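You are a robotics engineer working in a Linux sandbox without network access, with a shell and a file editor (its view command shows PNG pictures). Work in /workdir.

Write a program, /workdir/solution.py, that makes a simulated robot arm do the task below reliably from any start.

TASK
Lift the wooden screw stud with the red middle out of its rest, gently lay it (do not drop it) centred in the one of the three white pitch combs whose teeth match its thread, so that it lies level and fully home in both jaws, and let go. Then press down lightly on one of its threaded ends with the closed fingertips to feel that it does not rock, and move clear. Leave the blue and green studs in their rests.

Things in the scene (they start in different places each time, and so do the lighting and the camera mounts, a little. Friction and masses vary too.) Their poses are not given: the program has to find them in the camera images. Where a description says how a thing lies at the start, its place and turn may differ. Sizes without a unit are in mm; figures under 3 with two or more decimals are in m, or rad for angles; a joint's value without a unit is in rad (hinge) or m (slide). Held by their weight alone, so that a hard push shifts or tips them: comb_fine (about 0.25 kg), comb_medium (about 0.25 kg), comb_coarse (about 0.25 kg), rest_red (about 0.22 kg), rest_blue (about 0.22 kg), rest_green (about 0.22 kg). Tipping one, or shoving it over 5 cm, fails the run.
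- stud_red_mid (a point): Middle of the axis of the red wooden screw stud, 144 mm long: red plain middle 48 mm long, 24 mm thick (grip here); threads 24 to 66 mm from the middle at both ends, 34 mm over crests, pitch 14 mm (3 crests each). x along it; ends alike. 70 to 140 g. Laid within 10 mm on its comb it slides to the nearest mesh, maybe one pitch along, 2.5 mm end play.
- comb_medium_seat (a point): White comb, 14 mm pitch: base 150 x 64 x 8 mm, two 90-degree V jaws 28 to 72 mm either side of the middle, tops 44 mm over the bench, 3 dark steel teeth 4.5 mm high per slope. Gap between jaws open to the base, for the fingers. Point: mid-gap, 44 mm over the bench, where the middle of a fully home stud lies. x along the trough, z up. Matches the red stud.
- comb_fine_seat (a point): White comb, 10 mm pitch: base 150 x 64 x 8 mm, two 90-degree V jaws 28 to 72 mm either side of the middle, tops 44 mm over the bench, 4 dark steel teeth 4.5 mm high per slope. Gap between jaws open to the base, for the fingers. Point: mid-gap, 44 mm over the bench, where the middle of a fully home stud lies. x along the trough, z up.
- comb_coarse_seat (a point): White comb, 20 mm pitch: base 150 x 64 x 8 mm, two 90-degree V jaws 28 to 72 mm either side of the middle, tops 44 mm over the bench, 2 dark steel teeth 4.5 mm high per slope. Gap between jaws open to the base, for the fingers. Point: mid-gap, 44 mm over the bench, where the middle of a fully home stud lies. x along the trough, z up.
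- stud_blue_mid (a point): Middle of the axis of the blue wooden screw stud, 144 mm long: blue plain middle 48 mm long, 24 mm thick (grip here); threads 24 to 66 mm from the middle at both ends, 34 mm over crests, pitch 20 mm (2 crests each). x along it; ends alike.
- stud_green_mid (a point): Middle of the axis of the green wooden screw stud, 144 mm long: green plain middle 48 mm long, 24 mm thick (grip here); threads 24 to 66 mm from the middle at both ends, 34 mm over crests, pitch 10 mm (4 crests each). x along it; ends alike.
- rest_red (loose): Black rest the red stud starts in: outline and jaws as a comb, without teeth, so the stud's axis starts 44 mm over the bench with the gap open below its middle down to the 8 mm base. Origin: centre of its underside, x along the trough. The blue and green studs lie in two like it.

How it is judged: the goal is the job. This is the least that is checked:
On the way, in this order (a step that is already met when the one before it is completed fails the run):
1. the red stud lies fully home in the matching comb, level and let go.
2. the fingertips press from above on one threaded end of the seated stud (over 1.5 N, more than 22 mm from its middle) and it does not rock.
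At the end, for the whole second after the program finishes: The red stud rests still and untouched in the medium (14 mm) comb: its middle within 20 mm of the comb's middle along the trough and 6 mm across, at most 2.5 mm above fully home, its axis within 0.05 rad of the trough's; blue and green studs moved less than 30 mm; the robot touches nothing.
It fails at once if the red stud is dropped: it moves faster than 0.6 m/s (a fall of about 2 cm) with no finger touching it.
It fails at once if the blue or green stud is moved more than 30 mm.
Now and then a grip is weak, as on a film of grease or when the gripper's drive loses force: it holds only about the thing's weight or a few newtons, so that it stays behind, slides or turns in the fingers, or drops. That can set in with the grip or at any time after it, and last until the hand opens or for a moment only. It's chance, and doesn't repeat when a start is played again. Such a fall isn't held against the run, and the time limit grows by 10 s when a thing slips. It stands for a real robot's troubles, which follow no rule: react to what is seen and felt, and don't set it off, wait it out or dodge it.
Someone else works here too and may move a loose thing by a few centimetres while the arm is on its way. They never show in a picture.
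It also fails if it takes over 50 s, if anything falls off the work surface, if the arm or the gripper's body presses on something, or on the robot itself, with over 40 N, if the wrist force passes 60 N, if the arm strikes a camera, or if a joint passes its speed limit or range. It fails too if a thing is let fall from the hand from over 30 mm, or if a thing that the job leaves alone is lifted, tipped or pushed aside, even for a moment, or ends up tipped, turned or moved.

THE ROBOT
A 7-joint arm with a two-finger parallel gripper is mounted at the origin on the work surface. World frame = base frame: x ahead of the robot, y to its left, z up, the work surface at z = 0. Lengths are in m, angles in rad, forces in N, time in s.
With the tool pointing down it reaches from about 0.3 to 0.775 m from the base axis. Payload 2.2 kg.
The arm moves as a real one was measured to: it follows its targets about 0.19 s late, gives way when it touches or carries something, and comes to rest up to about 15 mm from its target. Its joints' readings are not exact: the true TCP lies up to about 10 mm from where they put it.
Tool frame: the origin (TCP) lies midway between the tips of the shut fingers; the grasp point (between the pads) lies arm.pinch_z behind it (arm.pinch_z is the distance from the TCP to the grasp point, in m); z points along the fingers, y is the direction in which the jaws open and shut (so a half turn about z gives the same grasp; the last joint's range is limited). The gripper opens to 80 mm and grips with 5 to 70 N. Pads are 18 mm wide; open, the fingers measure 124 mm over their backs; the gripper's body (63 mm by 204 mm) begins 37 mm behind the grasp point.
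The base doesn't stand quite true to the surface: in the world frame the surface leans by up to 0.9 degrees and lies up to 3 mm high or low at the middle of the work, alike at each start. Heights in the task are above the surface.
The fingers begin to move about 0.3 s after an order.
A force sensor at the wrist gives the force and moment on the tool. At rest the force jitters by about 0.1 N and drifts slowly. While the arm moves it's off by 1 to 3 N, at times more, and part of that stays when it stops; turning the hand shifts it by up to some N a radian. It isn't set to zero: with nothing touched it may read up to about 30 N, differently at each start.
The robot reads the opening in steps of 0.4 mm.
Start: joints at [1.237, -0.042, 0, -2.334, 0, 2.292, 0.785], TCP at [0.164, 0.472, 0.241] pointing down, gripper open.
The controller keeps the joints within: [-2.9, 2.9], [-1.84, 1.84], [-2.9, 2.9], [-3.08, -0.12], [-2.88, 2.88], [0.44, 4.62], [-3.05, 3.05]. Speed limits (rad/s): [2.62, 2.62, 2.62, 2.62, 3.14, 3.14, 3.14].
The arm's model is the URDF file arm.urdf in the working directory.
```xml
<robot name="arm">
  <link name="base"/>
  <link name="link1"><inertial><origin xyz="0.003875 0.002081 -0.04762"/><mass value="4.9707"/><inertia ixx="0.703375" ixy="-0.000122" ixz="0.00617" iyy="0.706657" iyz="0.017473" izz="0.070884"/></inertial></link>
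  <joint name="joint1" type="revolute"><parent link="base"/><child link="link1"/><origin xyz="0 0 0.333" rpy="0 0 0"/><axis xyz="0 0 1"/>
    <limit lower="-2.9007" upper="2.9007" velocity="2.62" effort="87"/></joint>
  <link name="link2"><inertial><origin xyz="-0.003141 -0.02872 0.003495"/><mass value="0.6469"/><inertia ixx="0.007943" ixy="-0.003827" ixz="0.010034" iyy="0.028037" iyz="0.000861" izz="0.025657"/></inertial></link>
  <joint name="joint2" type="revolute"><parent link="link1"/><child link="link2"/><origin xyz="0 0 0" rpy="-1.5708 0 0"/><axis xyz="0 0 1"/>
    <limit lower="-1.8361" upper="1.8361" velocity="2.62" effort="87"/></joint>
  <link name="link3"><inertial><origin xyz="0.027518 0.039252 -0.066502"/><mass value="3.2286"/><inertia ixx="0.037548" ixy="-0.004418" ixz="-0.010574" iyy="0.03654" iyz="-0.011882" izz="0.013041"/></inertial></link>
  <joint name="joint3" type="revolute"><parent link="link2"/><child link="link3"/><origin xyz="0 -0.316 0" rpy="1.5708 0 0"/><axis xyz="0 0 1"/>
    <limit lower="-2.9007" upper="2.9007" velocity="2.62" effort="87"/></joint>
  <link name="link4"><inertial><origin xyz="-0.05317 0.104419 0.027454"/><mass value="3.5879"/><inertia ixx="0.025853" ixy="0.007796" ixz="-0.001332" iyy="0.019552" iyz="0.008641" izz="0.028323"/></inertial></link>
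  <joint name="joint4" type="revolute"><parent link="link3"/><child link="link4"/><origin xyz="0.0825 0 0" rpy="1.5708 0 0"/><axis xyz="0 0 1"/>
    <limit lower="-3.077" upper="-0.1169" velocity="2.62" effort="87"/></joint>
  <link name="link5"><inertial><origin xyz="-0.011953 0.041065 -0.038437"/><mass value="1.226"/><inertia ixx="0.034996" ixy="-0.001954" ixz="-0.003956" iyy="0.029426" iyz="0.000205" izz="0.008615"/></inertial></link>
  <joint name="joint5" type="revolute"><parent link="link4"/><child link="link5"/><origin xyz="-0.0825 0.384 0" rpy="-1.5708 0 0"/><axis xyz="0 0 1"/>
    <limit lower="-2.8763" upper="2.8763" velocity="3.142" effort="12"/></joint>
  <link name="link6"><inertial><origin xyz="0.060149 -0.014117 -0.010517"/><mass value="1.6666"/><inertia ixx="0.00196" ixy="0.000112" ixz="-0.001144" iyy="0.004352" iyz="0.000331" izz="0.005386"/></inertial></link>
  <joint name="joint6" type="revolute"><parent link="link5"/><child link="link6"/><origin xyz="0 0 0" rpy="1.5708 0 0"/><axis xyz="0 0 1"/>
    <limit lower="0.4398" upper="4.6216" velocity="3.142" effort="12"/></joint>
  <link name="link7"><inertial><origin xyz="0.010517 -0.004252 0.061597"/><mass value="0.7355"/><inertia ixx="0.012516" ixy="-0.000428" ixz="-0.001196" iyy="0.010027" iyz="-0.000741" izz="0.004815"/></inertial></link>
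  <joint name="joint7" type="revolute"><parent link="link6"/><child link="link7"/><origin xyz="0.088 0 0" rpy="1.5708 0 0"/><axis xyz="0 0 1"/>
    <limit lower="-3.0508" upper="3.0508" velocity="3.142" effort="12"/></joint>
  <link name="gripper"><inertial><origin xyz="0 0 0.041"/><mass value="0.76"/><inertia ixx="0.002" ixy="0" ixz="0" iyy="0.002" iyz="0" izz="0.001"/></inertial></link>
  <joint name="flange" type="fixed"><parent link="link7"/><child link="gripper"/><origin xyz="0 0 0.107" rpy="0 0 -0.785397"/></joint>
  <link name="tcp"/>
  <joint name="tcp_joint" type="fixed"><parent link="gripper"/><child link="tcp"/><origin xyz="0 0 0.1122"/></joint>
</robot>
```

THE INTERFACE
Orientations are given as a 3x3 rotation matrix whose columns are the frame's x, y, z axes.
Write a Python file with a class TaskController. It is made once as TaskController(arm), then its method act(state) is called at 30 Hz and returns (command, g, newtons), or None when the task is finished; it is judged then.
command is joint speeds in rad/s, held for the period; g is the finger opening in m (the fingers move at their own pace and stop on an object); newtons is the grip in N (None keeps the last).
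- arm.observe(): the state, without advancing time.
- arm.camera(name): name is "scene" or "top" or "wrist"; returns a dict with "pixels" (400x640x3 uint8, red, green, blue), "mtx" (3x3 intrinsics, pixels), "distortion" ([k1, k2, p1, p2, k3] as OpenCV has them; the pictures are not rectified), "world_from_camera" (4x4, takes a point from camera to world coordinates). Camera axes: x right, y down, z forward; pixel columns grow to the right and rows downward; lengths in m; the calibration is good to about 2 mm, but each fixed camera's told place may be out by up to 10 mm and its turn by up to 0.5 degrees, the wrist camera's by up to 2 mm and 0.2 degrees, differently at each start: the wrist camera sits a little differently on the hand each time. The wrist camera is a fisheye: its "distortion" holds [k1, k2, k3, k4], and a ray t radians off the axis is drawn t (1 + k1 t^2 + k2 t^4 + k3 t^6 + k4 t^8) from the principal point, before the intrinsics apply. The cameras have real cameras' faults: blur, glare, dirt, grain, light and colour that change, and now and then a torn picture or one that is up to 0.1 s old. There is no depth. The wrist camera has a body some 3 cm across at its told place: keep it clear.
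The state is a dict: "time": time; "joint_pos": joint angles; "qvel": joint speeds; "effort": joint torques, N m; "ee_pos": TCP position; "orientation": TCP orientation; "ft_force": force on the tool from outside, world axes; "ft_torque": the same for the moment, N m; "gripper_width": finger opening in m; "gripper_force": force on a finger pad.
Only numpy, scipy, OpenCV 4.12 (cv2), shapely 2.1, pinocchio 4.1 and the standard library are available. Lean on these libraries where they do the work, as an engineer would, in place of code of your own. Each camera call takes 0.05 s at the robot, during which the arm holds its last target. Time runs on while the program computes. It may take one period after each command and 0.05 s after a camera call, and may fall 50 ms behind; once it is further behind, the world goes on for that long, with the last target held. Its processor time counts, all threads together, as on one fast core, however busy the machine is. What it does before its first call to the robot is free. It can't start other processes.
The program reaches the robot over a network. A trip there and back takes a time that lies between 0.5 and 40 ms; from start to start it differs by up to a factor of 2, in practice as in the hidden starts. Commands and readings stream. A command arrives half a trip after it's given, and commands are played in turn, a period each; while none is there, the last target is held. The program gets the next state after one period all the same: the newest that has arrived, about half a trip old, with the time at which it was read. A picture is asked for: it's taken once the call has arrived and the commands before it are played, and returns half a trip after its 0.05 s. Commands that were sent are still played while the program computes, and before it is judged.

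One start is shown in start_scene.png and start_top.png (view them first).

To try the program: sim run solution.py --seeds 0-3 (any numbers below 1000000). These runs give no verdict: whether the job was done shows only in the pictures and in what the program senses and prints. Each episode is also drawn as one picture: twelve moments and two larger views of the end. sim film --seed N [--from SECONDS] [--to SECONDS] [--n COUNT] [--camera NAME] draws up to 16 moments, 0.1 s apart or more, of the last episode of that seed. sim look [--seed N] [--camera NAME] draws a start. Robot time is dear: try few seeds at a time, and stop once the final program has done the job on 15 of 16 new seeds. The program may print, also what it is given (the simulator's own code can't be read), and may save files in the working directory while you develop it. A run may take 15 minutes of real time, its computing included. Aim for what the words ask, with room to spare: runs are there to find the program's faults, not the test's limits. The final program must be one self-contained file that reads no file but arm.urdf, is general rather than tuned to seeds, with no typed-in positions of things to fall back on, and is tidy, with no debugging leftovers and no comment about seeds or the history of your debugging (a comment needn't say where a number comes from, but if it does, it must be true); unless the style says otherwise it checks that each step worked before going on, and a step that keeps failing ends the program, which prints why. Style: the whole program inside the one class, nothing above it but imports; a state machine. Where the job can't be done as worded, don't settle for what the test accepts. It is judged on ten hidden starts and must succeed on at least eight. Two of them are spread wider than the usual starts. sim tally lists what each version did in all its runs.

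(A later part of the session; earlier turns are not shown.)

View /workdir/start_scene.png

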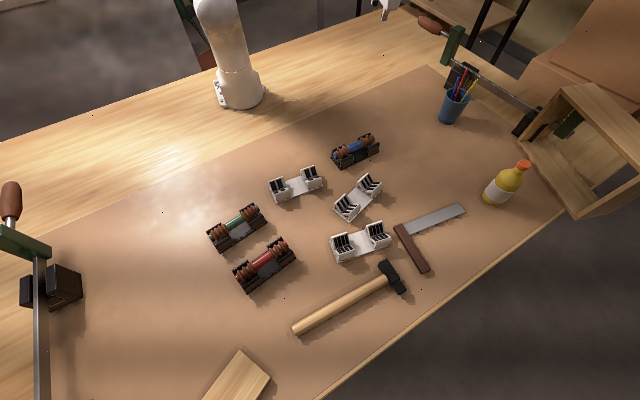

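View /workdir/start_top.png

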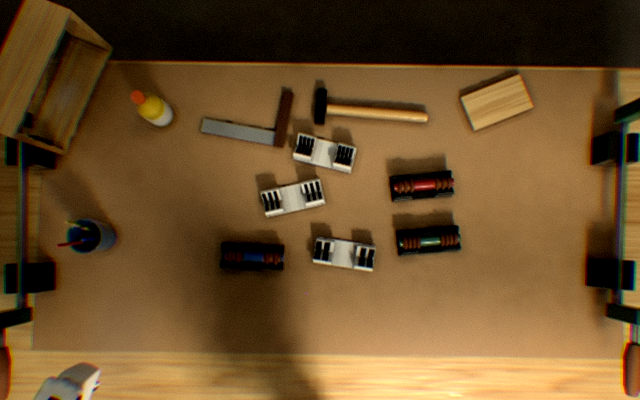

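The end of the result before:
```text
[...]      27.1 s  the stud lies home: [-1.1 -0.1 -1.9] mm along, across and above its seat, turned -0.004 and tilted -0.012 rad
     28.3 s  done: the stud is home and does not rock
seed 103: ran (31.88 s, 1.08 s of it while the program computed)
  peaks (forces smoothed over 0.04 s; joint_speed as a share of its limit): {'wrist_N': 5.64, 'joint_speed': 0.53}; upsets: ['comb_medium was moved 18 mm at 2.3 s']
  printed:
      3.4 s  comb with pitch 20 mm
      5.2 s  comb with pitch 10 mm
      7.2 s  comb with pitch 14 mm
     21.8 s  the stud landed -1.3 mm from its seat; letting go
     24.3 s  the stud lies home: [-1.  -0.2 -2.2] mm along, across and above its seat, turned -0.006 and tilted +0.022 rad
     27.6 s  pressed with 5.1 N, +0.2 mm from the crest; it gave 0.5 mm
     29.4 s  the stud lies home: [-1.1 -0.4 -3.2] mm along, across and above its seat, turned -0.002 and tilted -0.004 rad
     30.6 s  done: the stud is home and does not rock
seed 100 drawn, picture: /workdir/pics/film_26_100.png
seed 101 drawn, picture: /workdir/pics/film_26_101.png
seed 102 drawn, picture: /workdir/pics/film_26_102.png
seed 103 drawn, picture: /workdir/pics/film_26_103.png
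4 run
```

```bash
cd /workdir; md5sum solution.py; sim run solution.py --seeds 104-109 | cut -c1-190; sim run solution.py --seeds 110-115 | cut -c1-190
```

```text
aee3dfbfe175001a7e024e0d8a93adac  solution.py
seed 104: ran (29.26 s, 1.0 s of it while the program computed)
  peaks (forces smoothed over 0.04 s; joint_speed as a share of its limit): {'wrist_N': 5.56, 'joint_speed': 0.41}
  printed:
      2.6 s  comb with pitch 10 mm
      4.5 s  comb with pitch 14 mm
     18.8 s  the stud landed -0.9 mm from its seat; letting go
     21.4 s  the stud lies home: [-0.5 -0.5 -1.1] mm along, across and above its seat, turned +0.002 and tilted +0.008 rad
     24.8 s  pressed with 5.5 N, -1.0 mm from the crest; it gave 0.6 mm
     26.7 s  the stud lies home: [-0.3 -0.7 -1.7] mm along, across and above its seat, turned +0.006 and tilted -0.010 rad
     28.0 s  done: the stud is home and does not rock
seed 105: ran (31.18 s, 0.92 s of it while the program computed)
  peaks (forces smoothed over 0.04 s; joint_speed as a share of its limit): {'wrist_N': 5.78, 'joint_speed': 0.44}; upsets: ['comb_medium was moved 29 mm at 4.2 s']
  printed:
      3.0 s  comb with pitch 10 mm
      5.4 s  comb with pitch 14 mm
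     21.2 s  the stud landed +0.8 mm from its seat; letting go
     23.8 s  the stud lies home: [-0.9  0.6 -1. ] mm along, across and above its seat, turned -0.004 and tilted +0.019 rad
     26.9 s  pressed with 5.7 N, -0.3 mm from the crest; it gave 0.4 mm
     28.6 s  the stud lies home: [-1.2  0.6 -1.8] mm along, across and above its seat, turned -0.005 and tilted -0.009 rad
     29.9 s  done: the stud is home and does not rock
seed 106: ran (30.47 s, 0.89 s of it while the program computed)
  peaks (forces smoothed over 0.04 s; joint_speed as a share of its limit): {'wrist_N': 5.51, 'joint_speed': 0.42}
  printed:
      2.6 s  comb with pitch 10 mm
      4.8 s  comb with pitch 14 mm
     20.2 s  the stud landed -2.8 mm from its seat; letting go
     22.9 s  the stud lies home: [-0.7  0.2 -1.5] mm along, across and above its seat, turned -0.006 and tilted +0.011 rad
     26.2 s  pressed with 5.3 N, -0.8 mm from the crest; it gave 0.5 mm
     27.9 s  the stud lies home: [-0.6  0.2 -2.2] mm along, across and above its seat, turned -0.007 and tilted -0.008 rad
     29.2 s  done: the stud is home and does not rock
seed 107: ran (29.2 s, 0.87 s of it while the program computed)
  peaks (forces smoothed over 0.04 s; joint_speed as a share of its limit): {'wrist_N': 5.57, 'joint_speed': 0.48}
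  printed:
      3.5 s  comb with pitch 14 mm
     19.2 s  the stud landed -0.5 mm from its seat; letting go
     21.8 s  the stud lies home: [-0.9  0.4 -1.4] mm along, across and above its seat, turned -0.002 and tilted +0.018 rad
     24.9 s  pressed with 5.4 N, +0.7 mm from the crest; it gave 0.6 mm
     26.7 s  the stud lies home: [-1.   0.4 -2.3] mm along, across and above its seat, turned -0.003 and tilted -0.012 rad
     27.9 s  done: the stud is home and does not rock
seed 108: ran (29.53 s, 0.8 s of it while the program computed)
  peaks (forces smoothed over 0.04 s; joint_speed as a share of its limit): {'wrist_N': 6.26, 'joint_speed': 0.53}; upsets: ['comb_medium was moved 27 mm at 1.5 s']
  printed:
      2.8 s  comb with pitch 14 mm
     19.6 s  the stud landed -0.9 mm from its seat; letting go
     22.2 s  the stud lies home: [-0.6  0.4 -1.3] mm along, across and above its seat, turned -0.006 and tilted +0.013 rad
     25.2 s  pressed with 5.9 N, +0.9 mm from the crest; it gave 0.4 mm
     27.0 s  the stud lies home: [-0.6  0.3 -2. ] mm along, across and above its seat, turned -0.003 and tilted -0.020 rad
     28.2 s  done: the stud is home and does not rock
seed 109: ran (32.22 s, 1.08 s of it while the program computed)
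  peaks (forces smoothed over 0.04 s; joint_speed as a share of its limit): {'wrist_N': 5.79, 'joint_speed': 0.42}
  printed:
      2.9 s  comb with pitch 10 mm
      5.0 s  comb with pitch 20 mm
      6.7 s  comb with pitch 14 mm
     22.1 s  the stud landed -1.1 mm from its seat; letting go
     24.7 s  the stud lies home: [-1.  -0.5 -2. ] mm along, across and above its seat, turned -0.004 and tilted +0.023 rad
     27.9 s  pressed with 5.3 N, -0.1 mm from the crest; it gave 0.5 mm
     29.7 s  the stud lies home: [-1.1 -0.3 -2.3] mm along, across and above its seat, turned -0.005 and tilted +0.002 rad
     30.9 s  done: the stud is home and does not rock
seed 104 drawn, picture: /workdir/pics/film_32_104.png
seed 105 drawn, picture: /workdir/pics/film_32_105.png
seed 106 drawn, picture: /workdir/pics/film_32_106.png
seed 107 drawn, picture: /workdir/pics/film_32_107.png
seed 108 drawn, picture: /workdir/pics/film_32_108.png
seed 109 drawn, picture: /workdir/pics/film_32_109.png
6 run
seed 110: ran (27.32 s, 0.78 s of it while the program computed)
  peaks (forces smoothed over 0.04 s; joint_speed as a share of its limit): {'wrist_N': 5.48, 'joint_speed': 0.46}
  printed:
      2.5 s  comb with pitch 14 mm
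     10.4 s  the stud has shifted in the fingers
     17.2 s  the stud landed -1.2 mm from its seat; letting go
     19.8 s  the stud lies home: [-0.6  0.2 -0.5] mm along, across and above its seat, turned -0.006 and tilted +0.005 rad
     23.0 s  pressed with 5.5 N, -1.6 mm from the crest; it gave 0.4 mm
     24.8 s  the stud lies home: [-0.2  0.1 -1.4] mm along, across and above its seat, turned -0.005 and tilted -0.015 rad
     26.0 s  done: the stud is home and does not rock
seed 111: ran (35.09 s, 1.18 s of it while the program computed)
  peaks (forces smoothed over 0.04 s; joint_speed as a share of its limit): {'wrist_N': 5.44, 'joint_speed': 0.53}
  printed:
      2.7 s  comb with pitch 20 mm
      4.7 s  comb with pitch 10 mm
      6.6 s  comb with pitch 14 mm
     24.7 s  the stud landed -1.2 mm from its seat; letting go
     27.5 s  the stud lies home: [-1.2 -0.3 -2.1] mm along, across and above its seat, turned -0.009 and tilted +0.020 rad
     30.8 s  pressed with 5.2 N, -0.1 mm from the crest; it gave 0.4 mm
     32.6 s  the stud lies home: [-1.4 -0.3 -2.8] mm along, across and above its seat, turned -0.006 and tilted -0.003 rad
     33.8 s  done: the stud is home and does not rock
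seed 112: ran (34.29 s, 1.11 s of it while the program computed)
  peaks (forces smoothed over 0.04 s; joint_speed as a share of its limit): {'wrist_N': 5.29, 'joint_speed': 0.41}
  printed:
      2.9 s  comb with pitch 10 mm
      4.6 s  comb with pitch 20 mm
      6.7 s  comb with pitch 14 mm
     24.2 s  the stud landed -0.7 mm from its seat; letting go
     26.8 s  the stud lies home: [-0.7  0.5 -1.3] mm along, across and above its seat, turned -0.000 and tilted +0.019 rad
     30.0 s  pressed with 5.5 N, -0.2 mm from the crest; it gave 0.6 mm
     31.8 s  the stud lies home: [-0.8  0.3 -2.1] mm along, across and above its seat, turned +0.006 and tilted -0.010 rad
     33.0 s  done: the stud is home and does not rock
seed 113: ran (30.27 s, 0.92 s of it while the program computed)
  peaks (forces smoothed over 0.04 s; joint_speed as a share of its limit): {'wrist_N': 5.26, 'joint_speed': 0.51}
  printed:
      3.4 s  comb with pitch 20 mm
      5.2 s  comb with pitch 14 mm
     20.1 s  the stud landed -0.9 mm from its seat; letting go
     22.8 s  the stud lies home: [-0.8 -0.1 -1. ] mm along, across and above its seat, turned -0.001 and tilted +0.012 rad
     26.0 s  pressed with 5.4 N, -0.2 mm from the crest; it gave 0.6 mm
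     27.7 s  the stud lies home: [-0.6 -0.3 -1.7] mm along, across and above its seat, turned +0.001 and tilted -0.017 rad
     29.0 s  done: the stud is home and does not rock
seed 114: ran (33.67 s, 1.17 s of it while the program computed)
  peaks (forces smoothed over 0.04 s; joint_speed as a share of its limit): {'wrist_N': 5.4, 'joint_speed': 0.57}
  printed:
      2.6 s  comb with pitch 10 mm
      4.8 s  comb with pitch 20 mm
      7.0 s  comb with pitch 14 mm
     23.9 s  the stud landed -0.8 mm from its seat; letting go
     26.4 s  the stud lies home: [-0.7  0.2 -1.5] mm along, across and above its seat, turned -0.006 and tilted +0.029 rad
     29.4 s  pressed with 5.4 N, +1.5 mm from the crest; it gave 0.4 mm
     31.1 s  the stud lies home: [-1.1  0.1 -2.2] mm along, across and above its seat, turned -0.003 and tilted -0.003 rad
     32.4 s  done: the stud is home and does not rock
seed 115: ran (27.38 s, 0.78 s of it while the program computed)
  peaks (forces smoothed over 0.04 s; joint_speed as a share of its limit): {'wrist_N': 5.56, 'joint_speed': 0.42}
  printed:
      2.7 s  comb with pitch 14 mm
     17.2 s  the stud landed -0.7 mm from its seat; letting go
     19.9 s  the stud lies home: [-0.2  0.1 -1.1] mm along, across and above its seat, turned -0.003 and tilted +0.006 rad
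     22.9 s  pressed with 5.1 N, +1.8 mm from the crest; it gave 0.4 mm
     24.8 s  the stud lies home: [-0.  -0.1 -1.8] mm along, across and above its seat, turned +0.002 and tilted -0.017 rad
     26.1 s  done: the stud is home and does not rock
seed 110 drawn, picture: /workdir/pics/film_38_110.png
seed 111 drawn, picture: /workdir/pics/film_38_111.png
seed 112 drawn, picture: /workdir/pics/film_38_112.png
seed 113 drawn, picture: /workdir/pics/film_38_113.png
seed 114 drawn, picture: /workdir/pics/film_38_114.png
seed 115 drawn, picture: /workdir/pics/film_38_115.png
6 run
```

```bash
cd /workdir; python3 - <<'E'
import cv2,glob,numpy as np
ims=[]
for s in range(100,116):
    im=cv2.imread(glob.glob(f'pics/film_*_{s}.png')[0]);a=cv2.resize(im[780:970,210:400],None,fx=2,fy=2,interpolation=cv2.INTER_CUBIC)
    b=cv2.resize(im[760:1060,680:1120],(557,380));cv2.putText(a,str(s),(5,25),0,.8,(0,255,255),2);ims.append(np.hstack([a,b]))
ims=[cv2.resize(i,None,fx=.62,fy=.62,interpolation=cv2.INTER_AREA) for i in ims]+[]
ims+=[ims[0]*0]*2
cv2.imwrite('m.png',np.vstack([np.hstack(ims[i:i+3]) for i in range(0,18,3)]))
E
sim film --seed 110 --from 15.5 --to 23.5 --n 12 --camera wrist; sim tally; md5sum solution.py; grep -n -i "dev\b\|seed\|debug" solution.py; awk 'length>120' solution.py; sed -n '345,470p' solution.py
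```

View /workdir/m.png

```text
picture: /workdir/pics/part_1_110.png
version 1, dev/probe.py: 1 runs, on seeds 0; peak wrist force 2 N, highest fall 0 mm, largest shift of a thing to be left alone 0 mm
version 2, dev/probe2.py: 3 runs, on seeds 11,13,19; peak wrist force 2 N, highest fall 0 mm, largest shift of a thing to be left alone 0 mm
version 3, dev/devsol.py: 2 runs, on seeds 0,11; peak wrist force 6 N, highest fall 0 mm, largest shift of a thing to be left alone 2 mm
version 4, dev/devsol.py: 6 runs, on seeds 6,13,17,22,39,47; peak wrist force 7 N, highest fall 0 mm, largest shift of a thing to be left alone 2 mm
version 5, dev/devsol.py: 2 runs, on seeds 0,17; peak wrist force 6 N, highest fall 72 mm, largest shift of a thing to be left alone 1 mm
version 6, dev/devsol.py: 4 runs, on seeds 6,13,22,39; peak wrist force 13 N, highest fall 62 mm, largest shift of a thing to be left alone 4 mm
version 7, dev/devsol.py: 3 runs, on seeds 6,22,47; peak wrist force 10 N, highest fall 72 mm, largest shift of a thing to be left alone 1 mm
version 8, dev/devsol.py: 1 runs, on seeds 3; peak wrist force 6 N, highest fall 0 mm, largest shift of a thing to be left alone 1 mm
version 9, solution.py as it stands: 16 runs, on seeds 100-115; peak wrist force 6 N, highest fall 0 mm, largest shift of a thing to be left alone 2 mm
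aee3dfbfe175001a7e024e0d8a93adac  solution.py
        shifts = (np.array(list(itertools.product(*spans[:3]))) @ self.axes(pose * [1, 1, 1, 1, 0]).T).astype(np.float32)
            centred = abs(offset[0]) < 0.006 and abs(offset[1]) < 0.004
            if centred and -0.006 < offset[2] < 0.0025 and np.all(abs(stud - self.comb)[3:] < [0.045, 0.055]):
                self.report("the stud lies home: " + text)
                return None
            fault = "the stud is not home: " + text
        return fault

    def grip_shift(self, on_bench):
        """Where along the stud to grip: by the comb's gap if it lies beside it, elsewhere if blocked."""
        along, across, _ = self.to_local(self.stud, self.comb[:3])
        limit = self.MAX_GRIP_SHIFT
        first = np.clip(along, -limit, limit) if on_bench and np.hypot(along, across) < 0.09 else 0.0
        others = sorted((-limit, 0.0, limit), key=lambda shift: -abs(shift - first))
        return [first, *others[:2]][self.blocked % 3]

    def inward_side(self):
        """The side of the comb, +1 or -1 across it, that faces the robot."""
        return 1 if self.to_local(self.comb, np.zeros(3))[1] > 0 else -1

    def held_stud(self):
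        tcp = self.tcp()
        return np.r_[self.shifted(tcp, *self.in_hand[:3])[:3], tcp[3:] + self.in_hand[3:]]

    def hand_for(self, stud):
        """The TCP pose that puts the held stud at the given pose."""
        angles = [stud[3] - self.in_hand[3], np.clip(stud[4] - self.in_hand[4], -0.45, 0.45)]
        return self.shifted(np.r_[stud[:3], angles], *-self.in_hand[:3])

    # ------------------------------------------------------------------ motion

    def tcp(self):
        x, y, z = self.state["orientation"][:, 0]
        yaw = self.goal[3] + np.angle(complex(x, y) * np.exp(-1j * self.goal[3]))
        return np.r_[self.state["ee_pos"], yaw, -np.arcsin(z)]

    def start_servo(self):
        joints = np.array(self.state["joint_pos"])
        self.target = joints.copy()
        self.path = deque([joints] * 6, maxlen=6)
        self.sliding, self.trim = np.zeros(7), np.zeros(7)
        self.touching = False
        self.goal = np.zeros(5)
        self.goal = self.park = self.tcp()

    def solve(self, pose):
        """Joints for a TCP pose, near the last ones and with the elbow kept upright."""
        joints, rotation = self.path[-1].copy(), self.axes(pose) * [1, -1, -1]
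        for _ in range(4):
            jacobian = pin.computeFrameJacobian(self.model, self.data, joints, self.tcp_frame, pin.LOCAL_WORLD_ALIGNED)
            now = pin.updateFramePlacement(self.model, self.data, self.tcp_frame)
            error = np.r_[pose[:3] - now.translation, pin.log3(rotation @ now.rotation.T)]
            jacobian[:, 2] = 0
            joints += jacobian.T @ np.linalg.solve(jacobian @ jacobian.T + 1e-4 * np.eye(6), error)
            joints = np.clip(joints, self.model.lowerPositionLimit + 0.1, self.model.upperPositionLimit - 0.1)
            joints[3] = min(joints[3], -0.55)       # never straighten the elbow
        return joints

    def servo(self):
        """One command towards self.goal, leading the arm by what its impedance needs."""
        self.path.append(self.solve(self.goal))
        before, joints, after = self.path[-3], self.path[-2], self.path[-1]
        speed, acceleration = (after - before) / (2 * self.DT), (after - 2 * joints + before) / self.DT ** 2
        jacobian = pin.computeFrameJacobian(self.model, self.data, joints, self.flange_frame, pin.LOCAL_WORLD_ALIGNED)
        stiffness = self.JOINT_K + jacobian.T @ self.FLANGE_K @ jacobian
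        damping = self.JOINT_D + jacobian.T @ self.FLANGE_D @ jacobian
        # The arm is due where the path was a moment ago; at speed that moment is too uncertain to use.
        error = (self.path[0] + self.path[1]) / 2 - self.state["joint_pos"]
        error /= 1 + (abs(after - self.path[0]).max() / 0.04) ** 2
        if not self.touching:
            self.trim = np.clip(self.trim + 2.5 * self.DT * stiffness @ error, -3, 3)
        self.sliding = np.clip(self.sliding + speed * self.DT / 0.0005, -1, 1)
        torque = (pin.rnea(self.model, self.data, joints, speed, np.clip(acceleration, -6, 6))
                  + damping @ speed + self.FRICTION * self.sliding + self.trim)
        target = joints + np.linalg.solve(stiffness, torque) + 0.6 * error
        command = (target - self.target) / self.DT
        command /= max(1, abs(command).max() / self.MAX_JOINT_SPEED)
        self.target = self.target + command * self.DT
        return command, self.opening, self.GRIP_FORCE

    def relax(self):
        """Take the pose the arm has been pushed to as its goal, so that it stops pressing."""
        self.goal = self.tcp()
        self.path.extend([self.solve(self.goal)] * self.path.maxlen)
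        self.sliding[:] = 0
        self.touching = False

    def hold(self, seconds):
        for _ in range(round(seconds / self.DT)):
            yield self.servo()

    def settle(self):
        """Wait until the arm has stood still for longer than a picture can be old."""
        trail = deque(maxlen=6)
        for tick in range(40):
            yield self.servo()
            trail.append(self.tcp() * [1, 1, 1, 0.15, 0.15])
            if tick >= 7 and np.ptp(trail, axis=0).max() < 0.0004:
                return

    def force(self, samples=3):
        return np.mean(list(self.forces)[-samples:], 0)

    def push(self):
        """Upward force on the tool since the last feel_down began."""
        return (self.force() - self.tare)[2]

    def move(self, goal, speed=0.4, max_force=np.inf):
        """Straight, smooth move at a peak speed; returns False if a force cut it short."""
        start, tare = self.goal, self.force(8)
        goal = np.r_[goal[:2] * min(1, self.REACH / np.hypot(*goal[:2])), goal[2:]]
        distance, turn = np.linalg.norm((goal - start)[:3]), abs(goal - start)[3:].max()
        duration = max(0.35, 1.875 * distance / speed, 2.6 * np.sqrt(distance), 1.875 * turn / 1.3)
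        for u in np.linspace(0, 1, int(duration / self.DT) + 2)[1:]:
            self.goal = start + (goal - start) * u ** 3 * (10 - 15 * u + 6 * u * u)
            yield self.servo()
            if np.linalg.norm(self.force() - tare) > max_force:
                self.relax()
                return False
        return True

    def travel(self, goal, opening=WIDE):
        """Rise over the things if the hand is among them; only then set the fingers and move."""
        floor = self.SEAT_HEIGHT if self.comb is None else self.comb[2]
        if self.goal[2] < floor + 0.035:
            yield from self.move(np.r_[self.goal[:2], floor + 0.045, self.goal[3:]], speed=0.15)
        self.opening = opening
```

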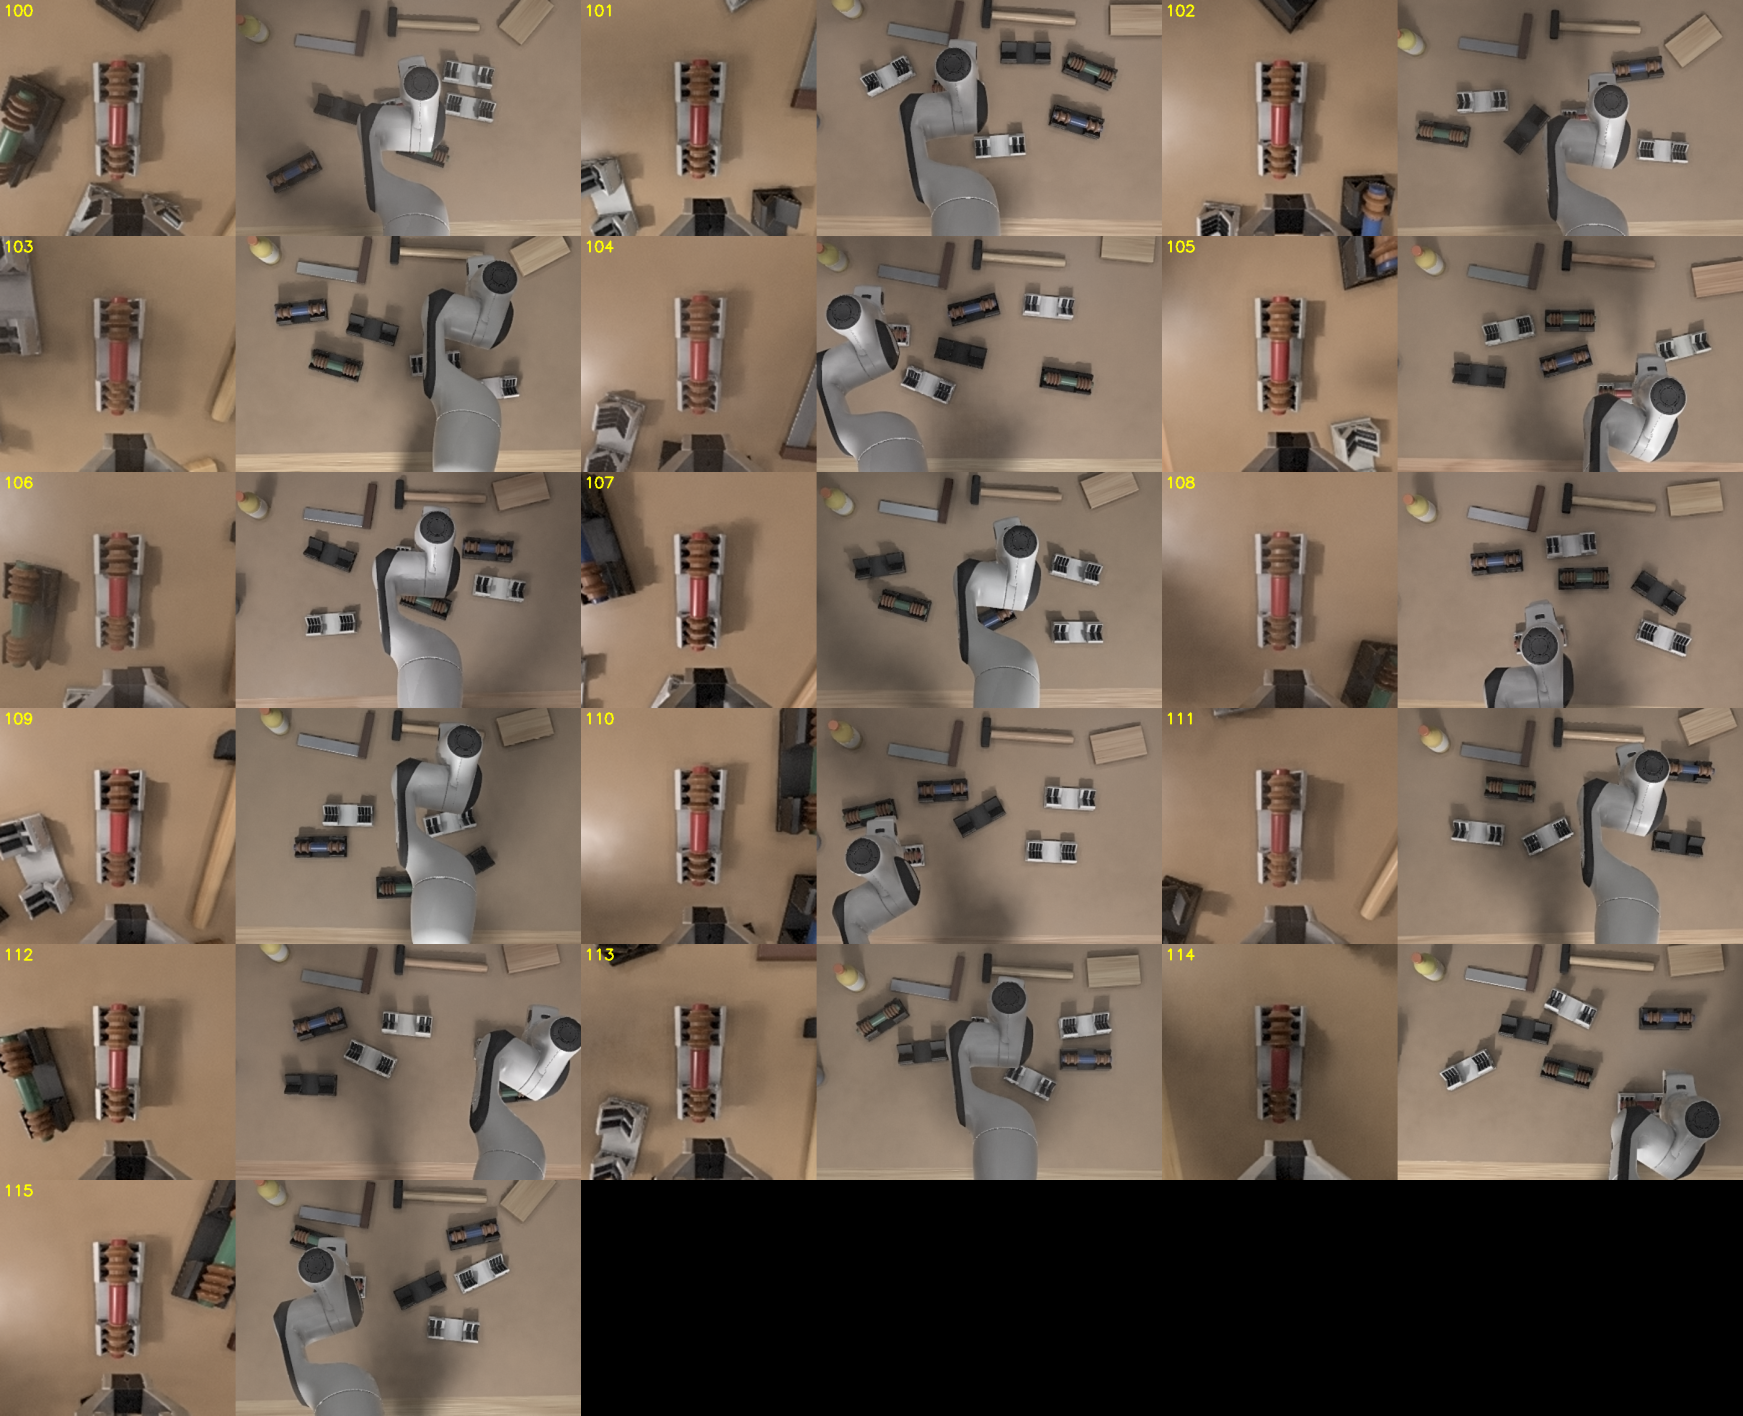

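View /workdir/pics/part_1_110.png

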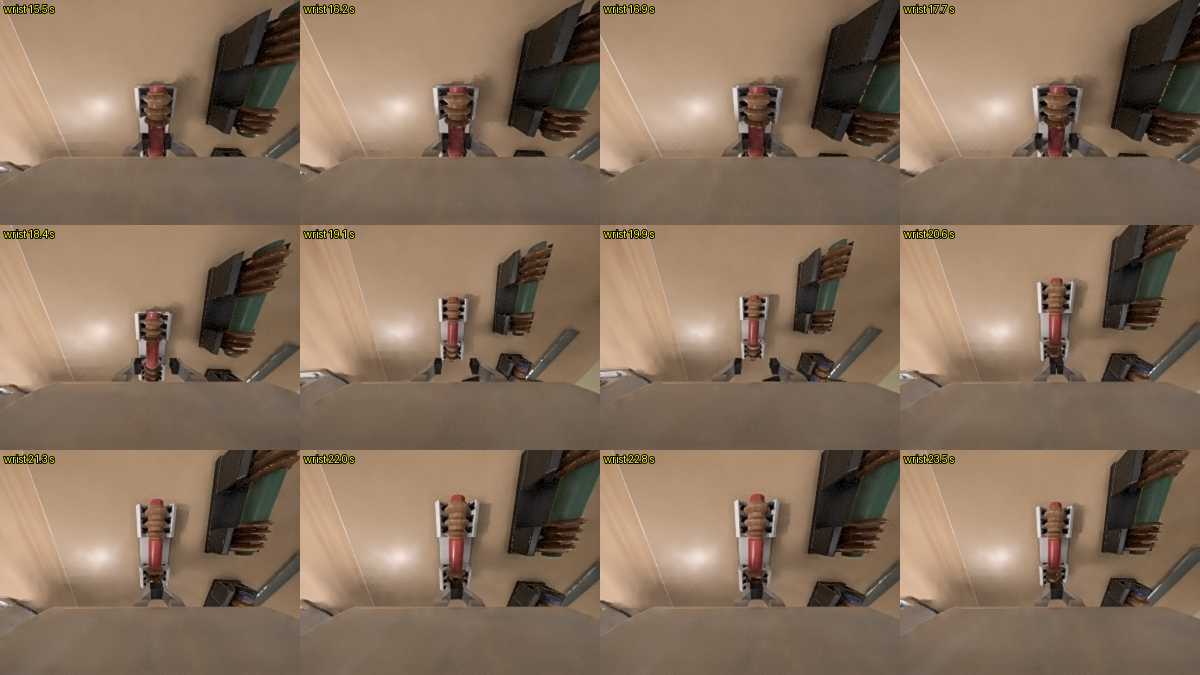

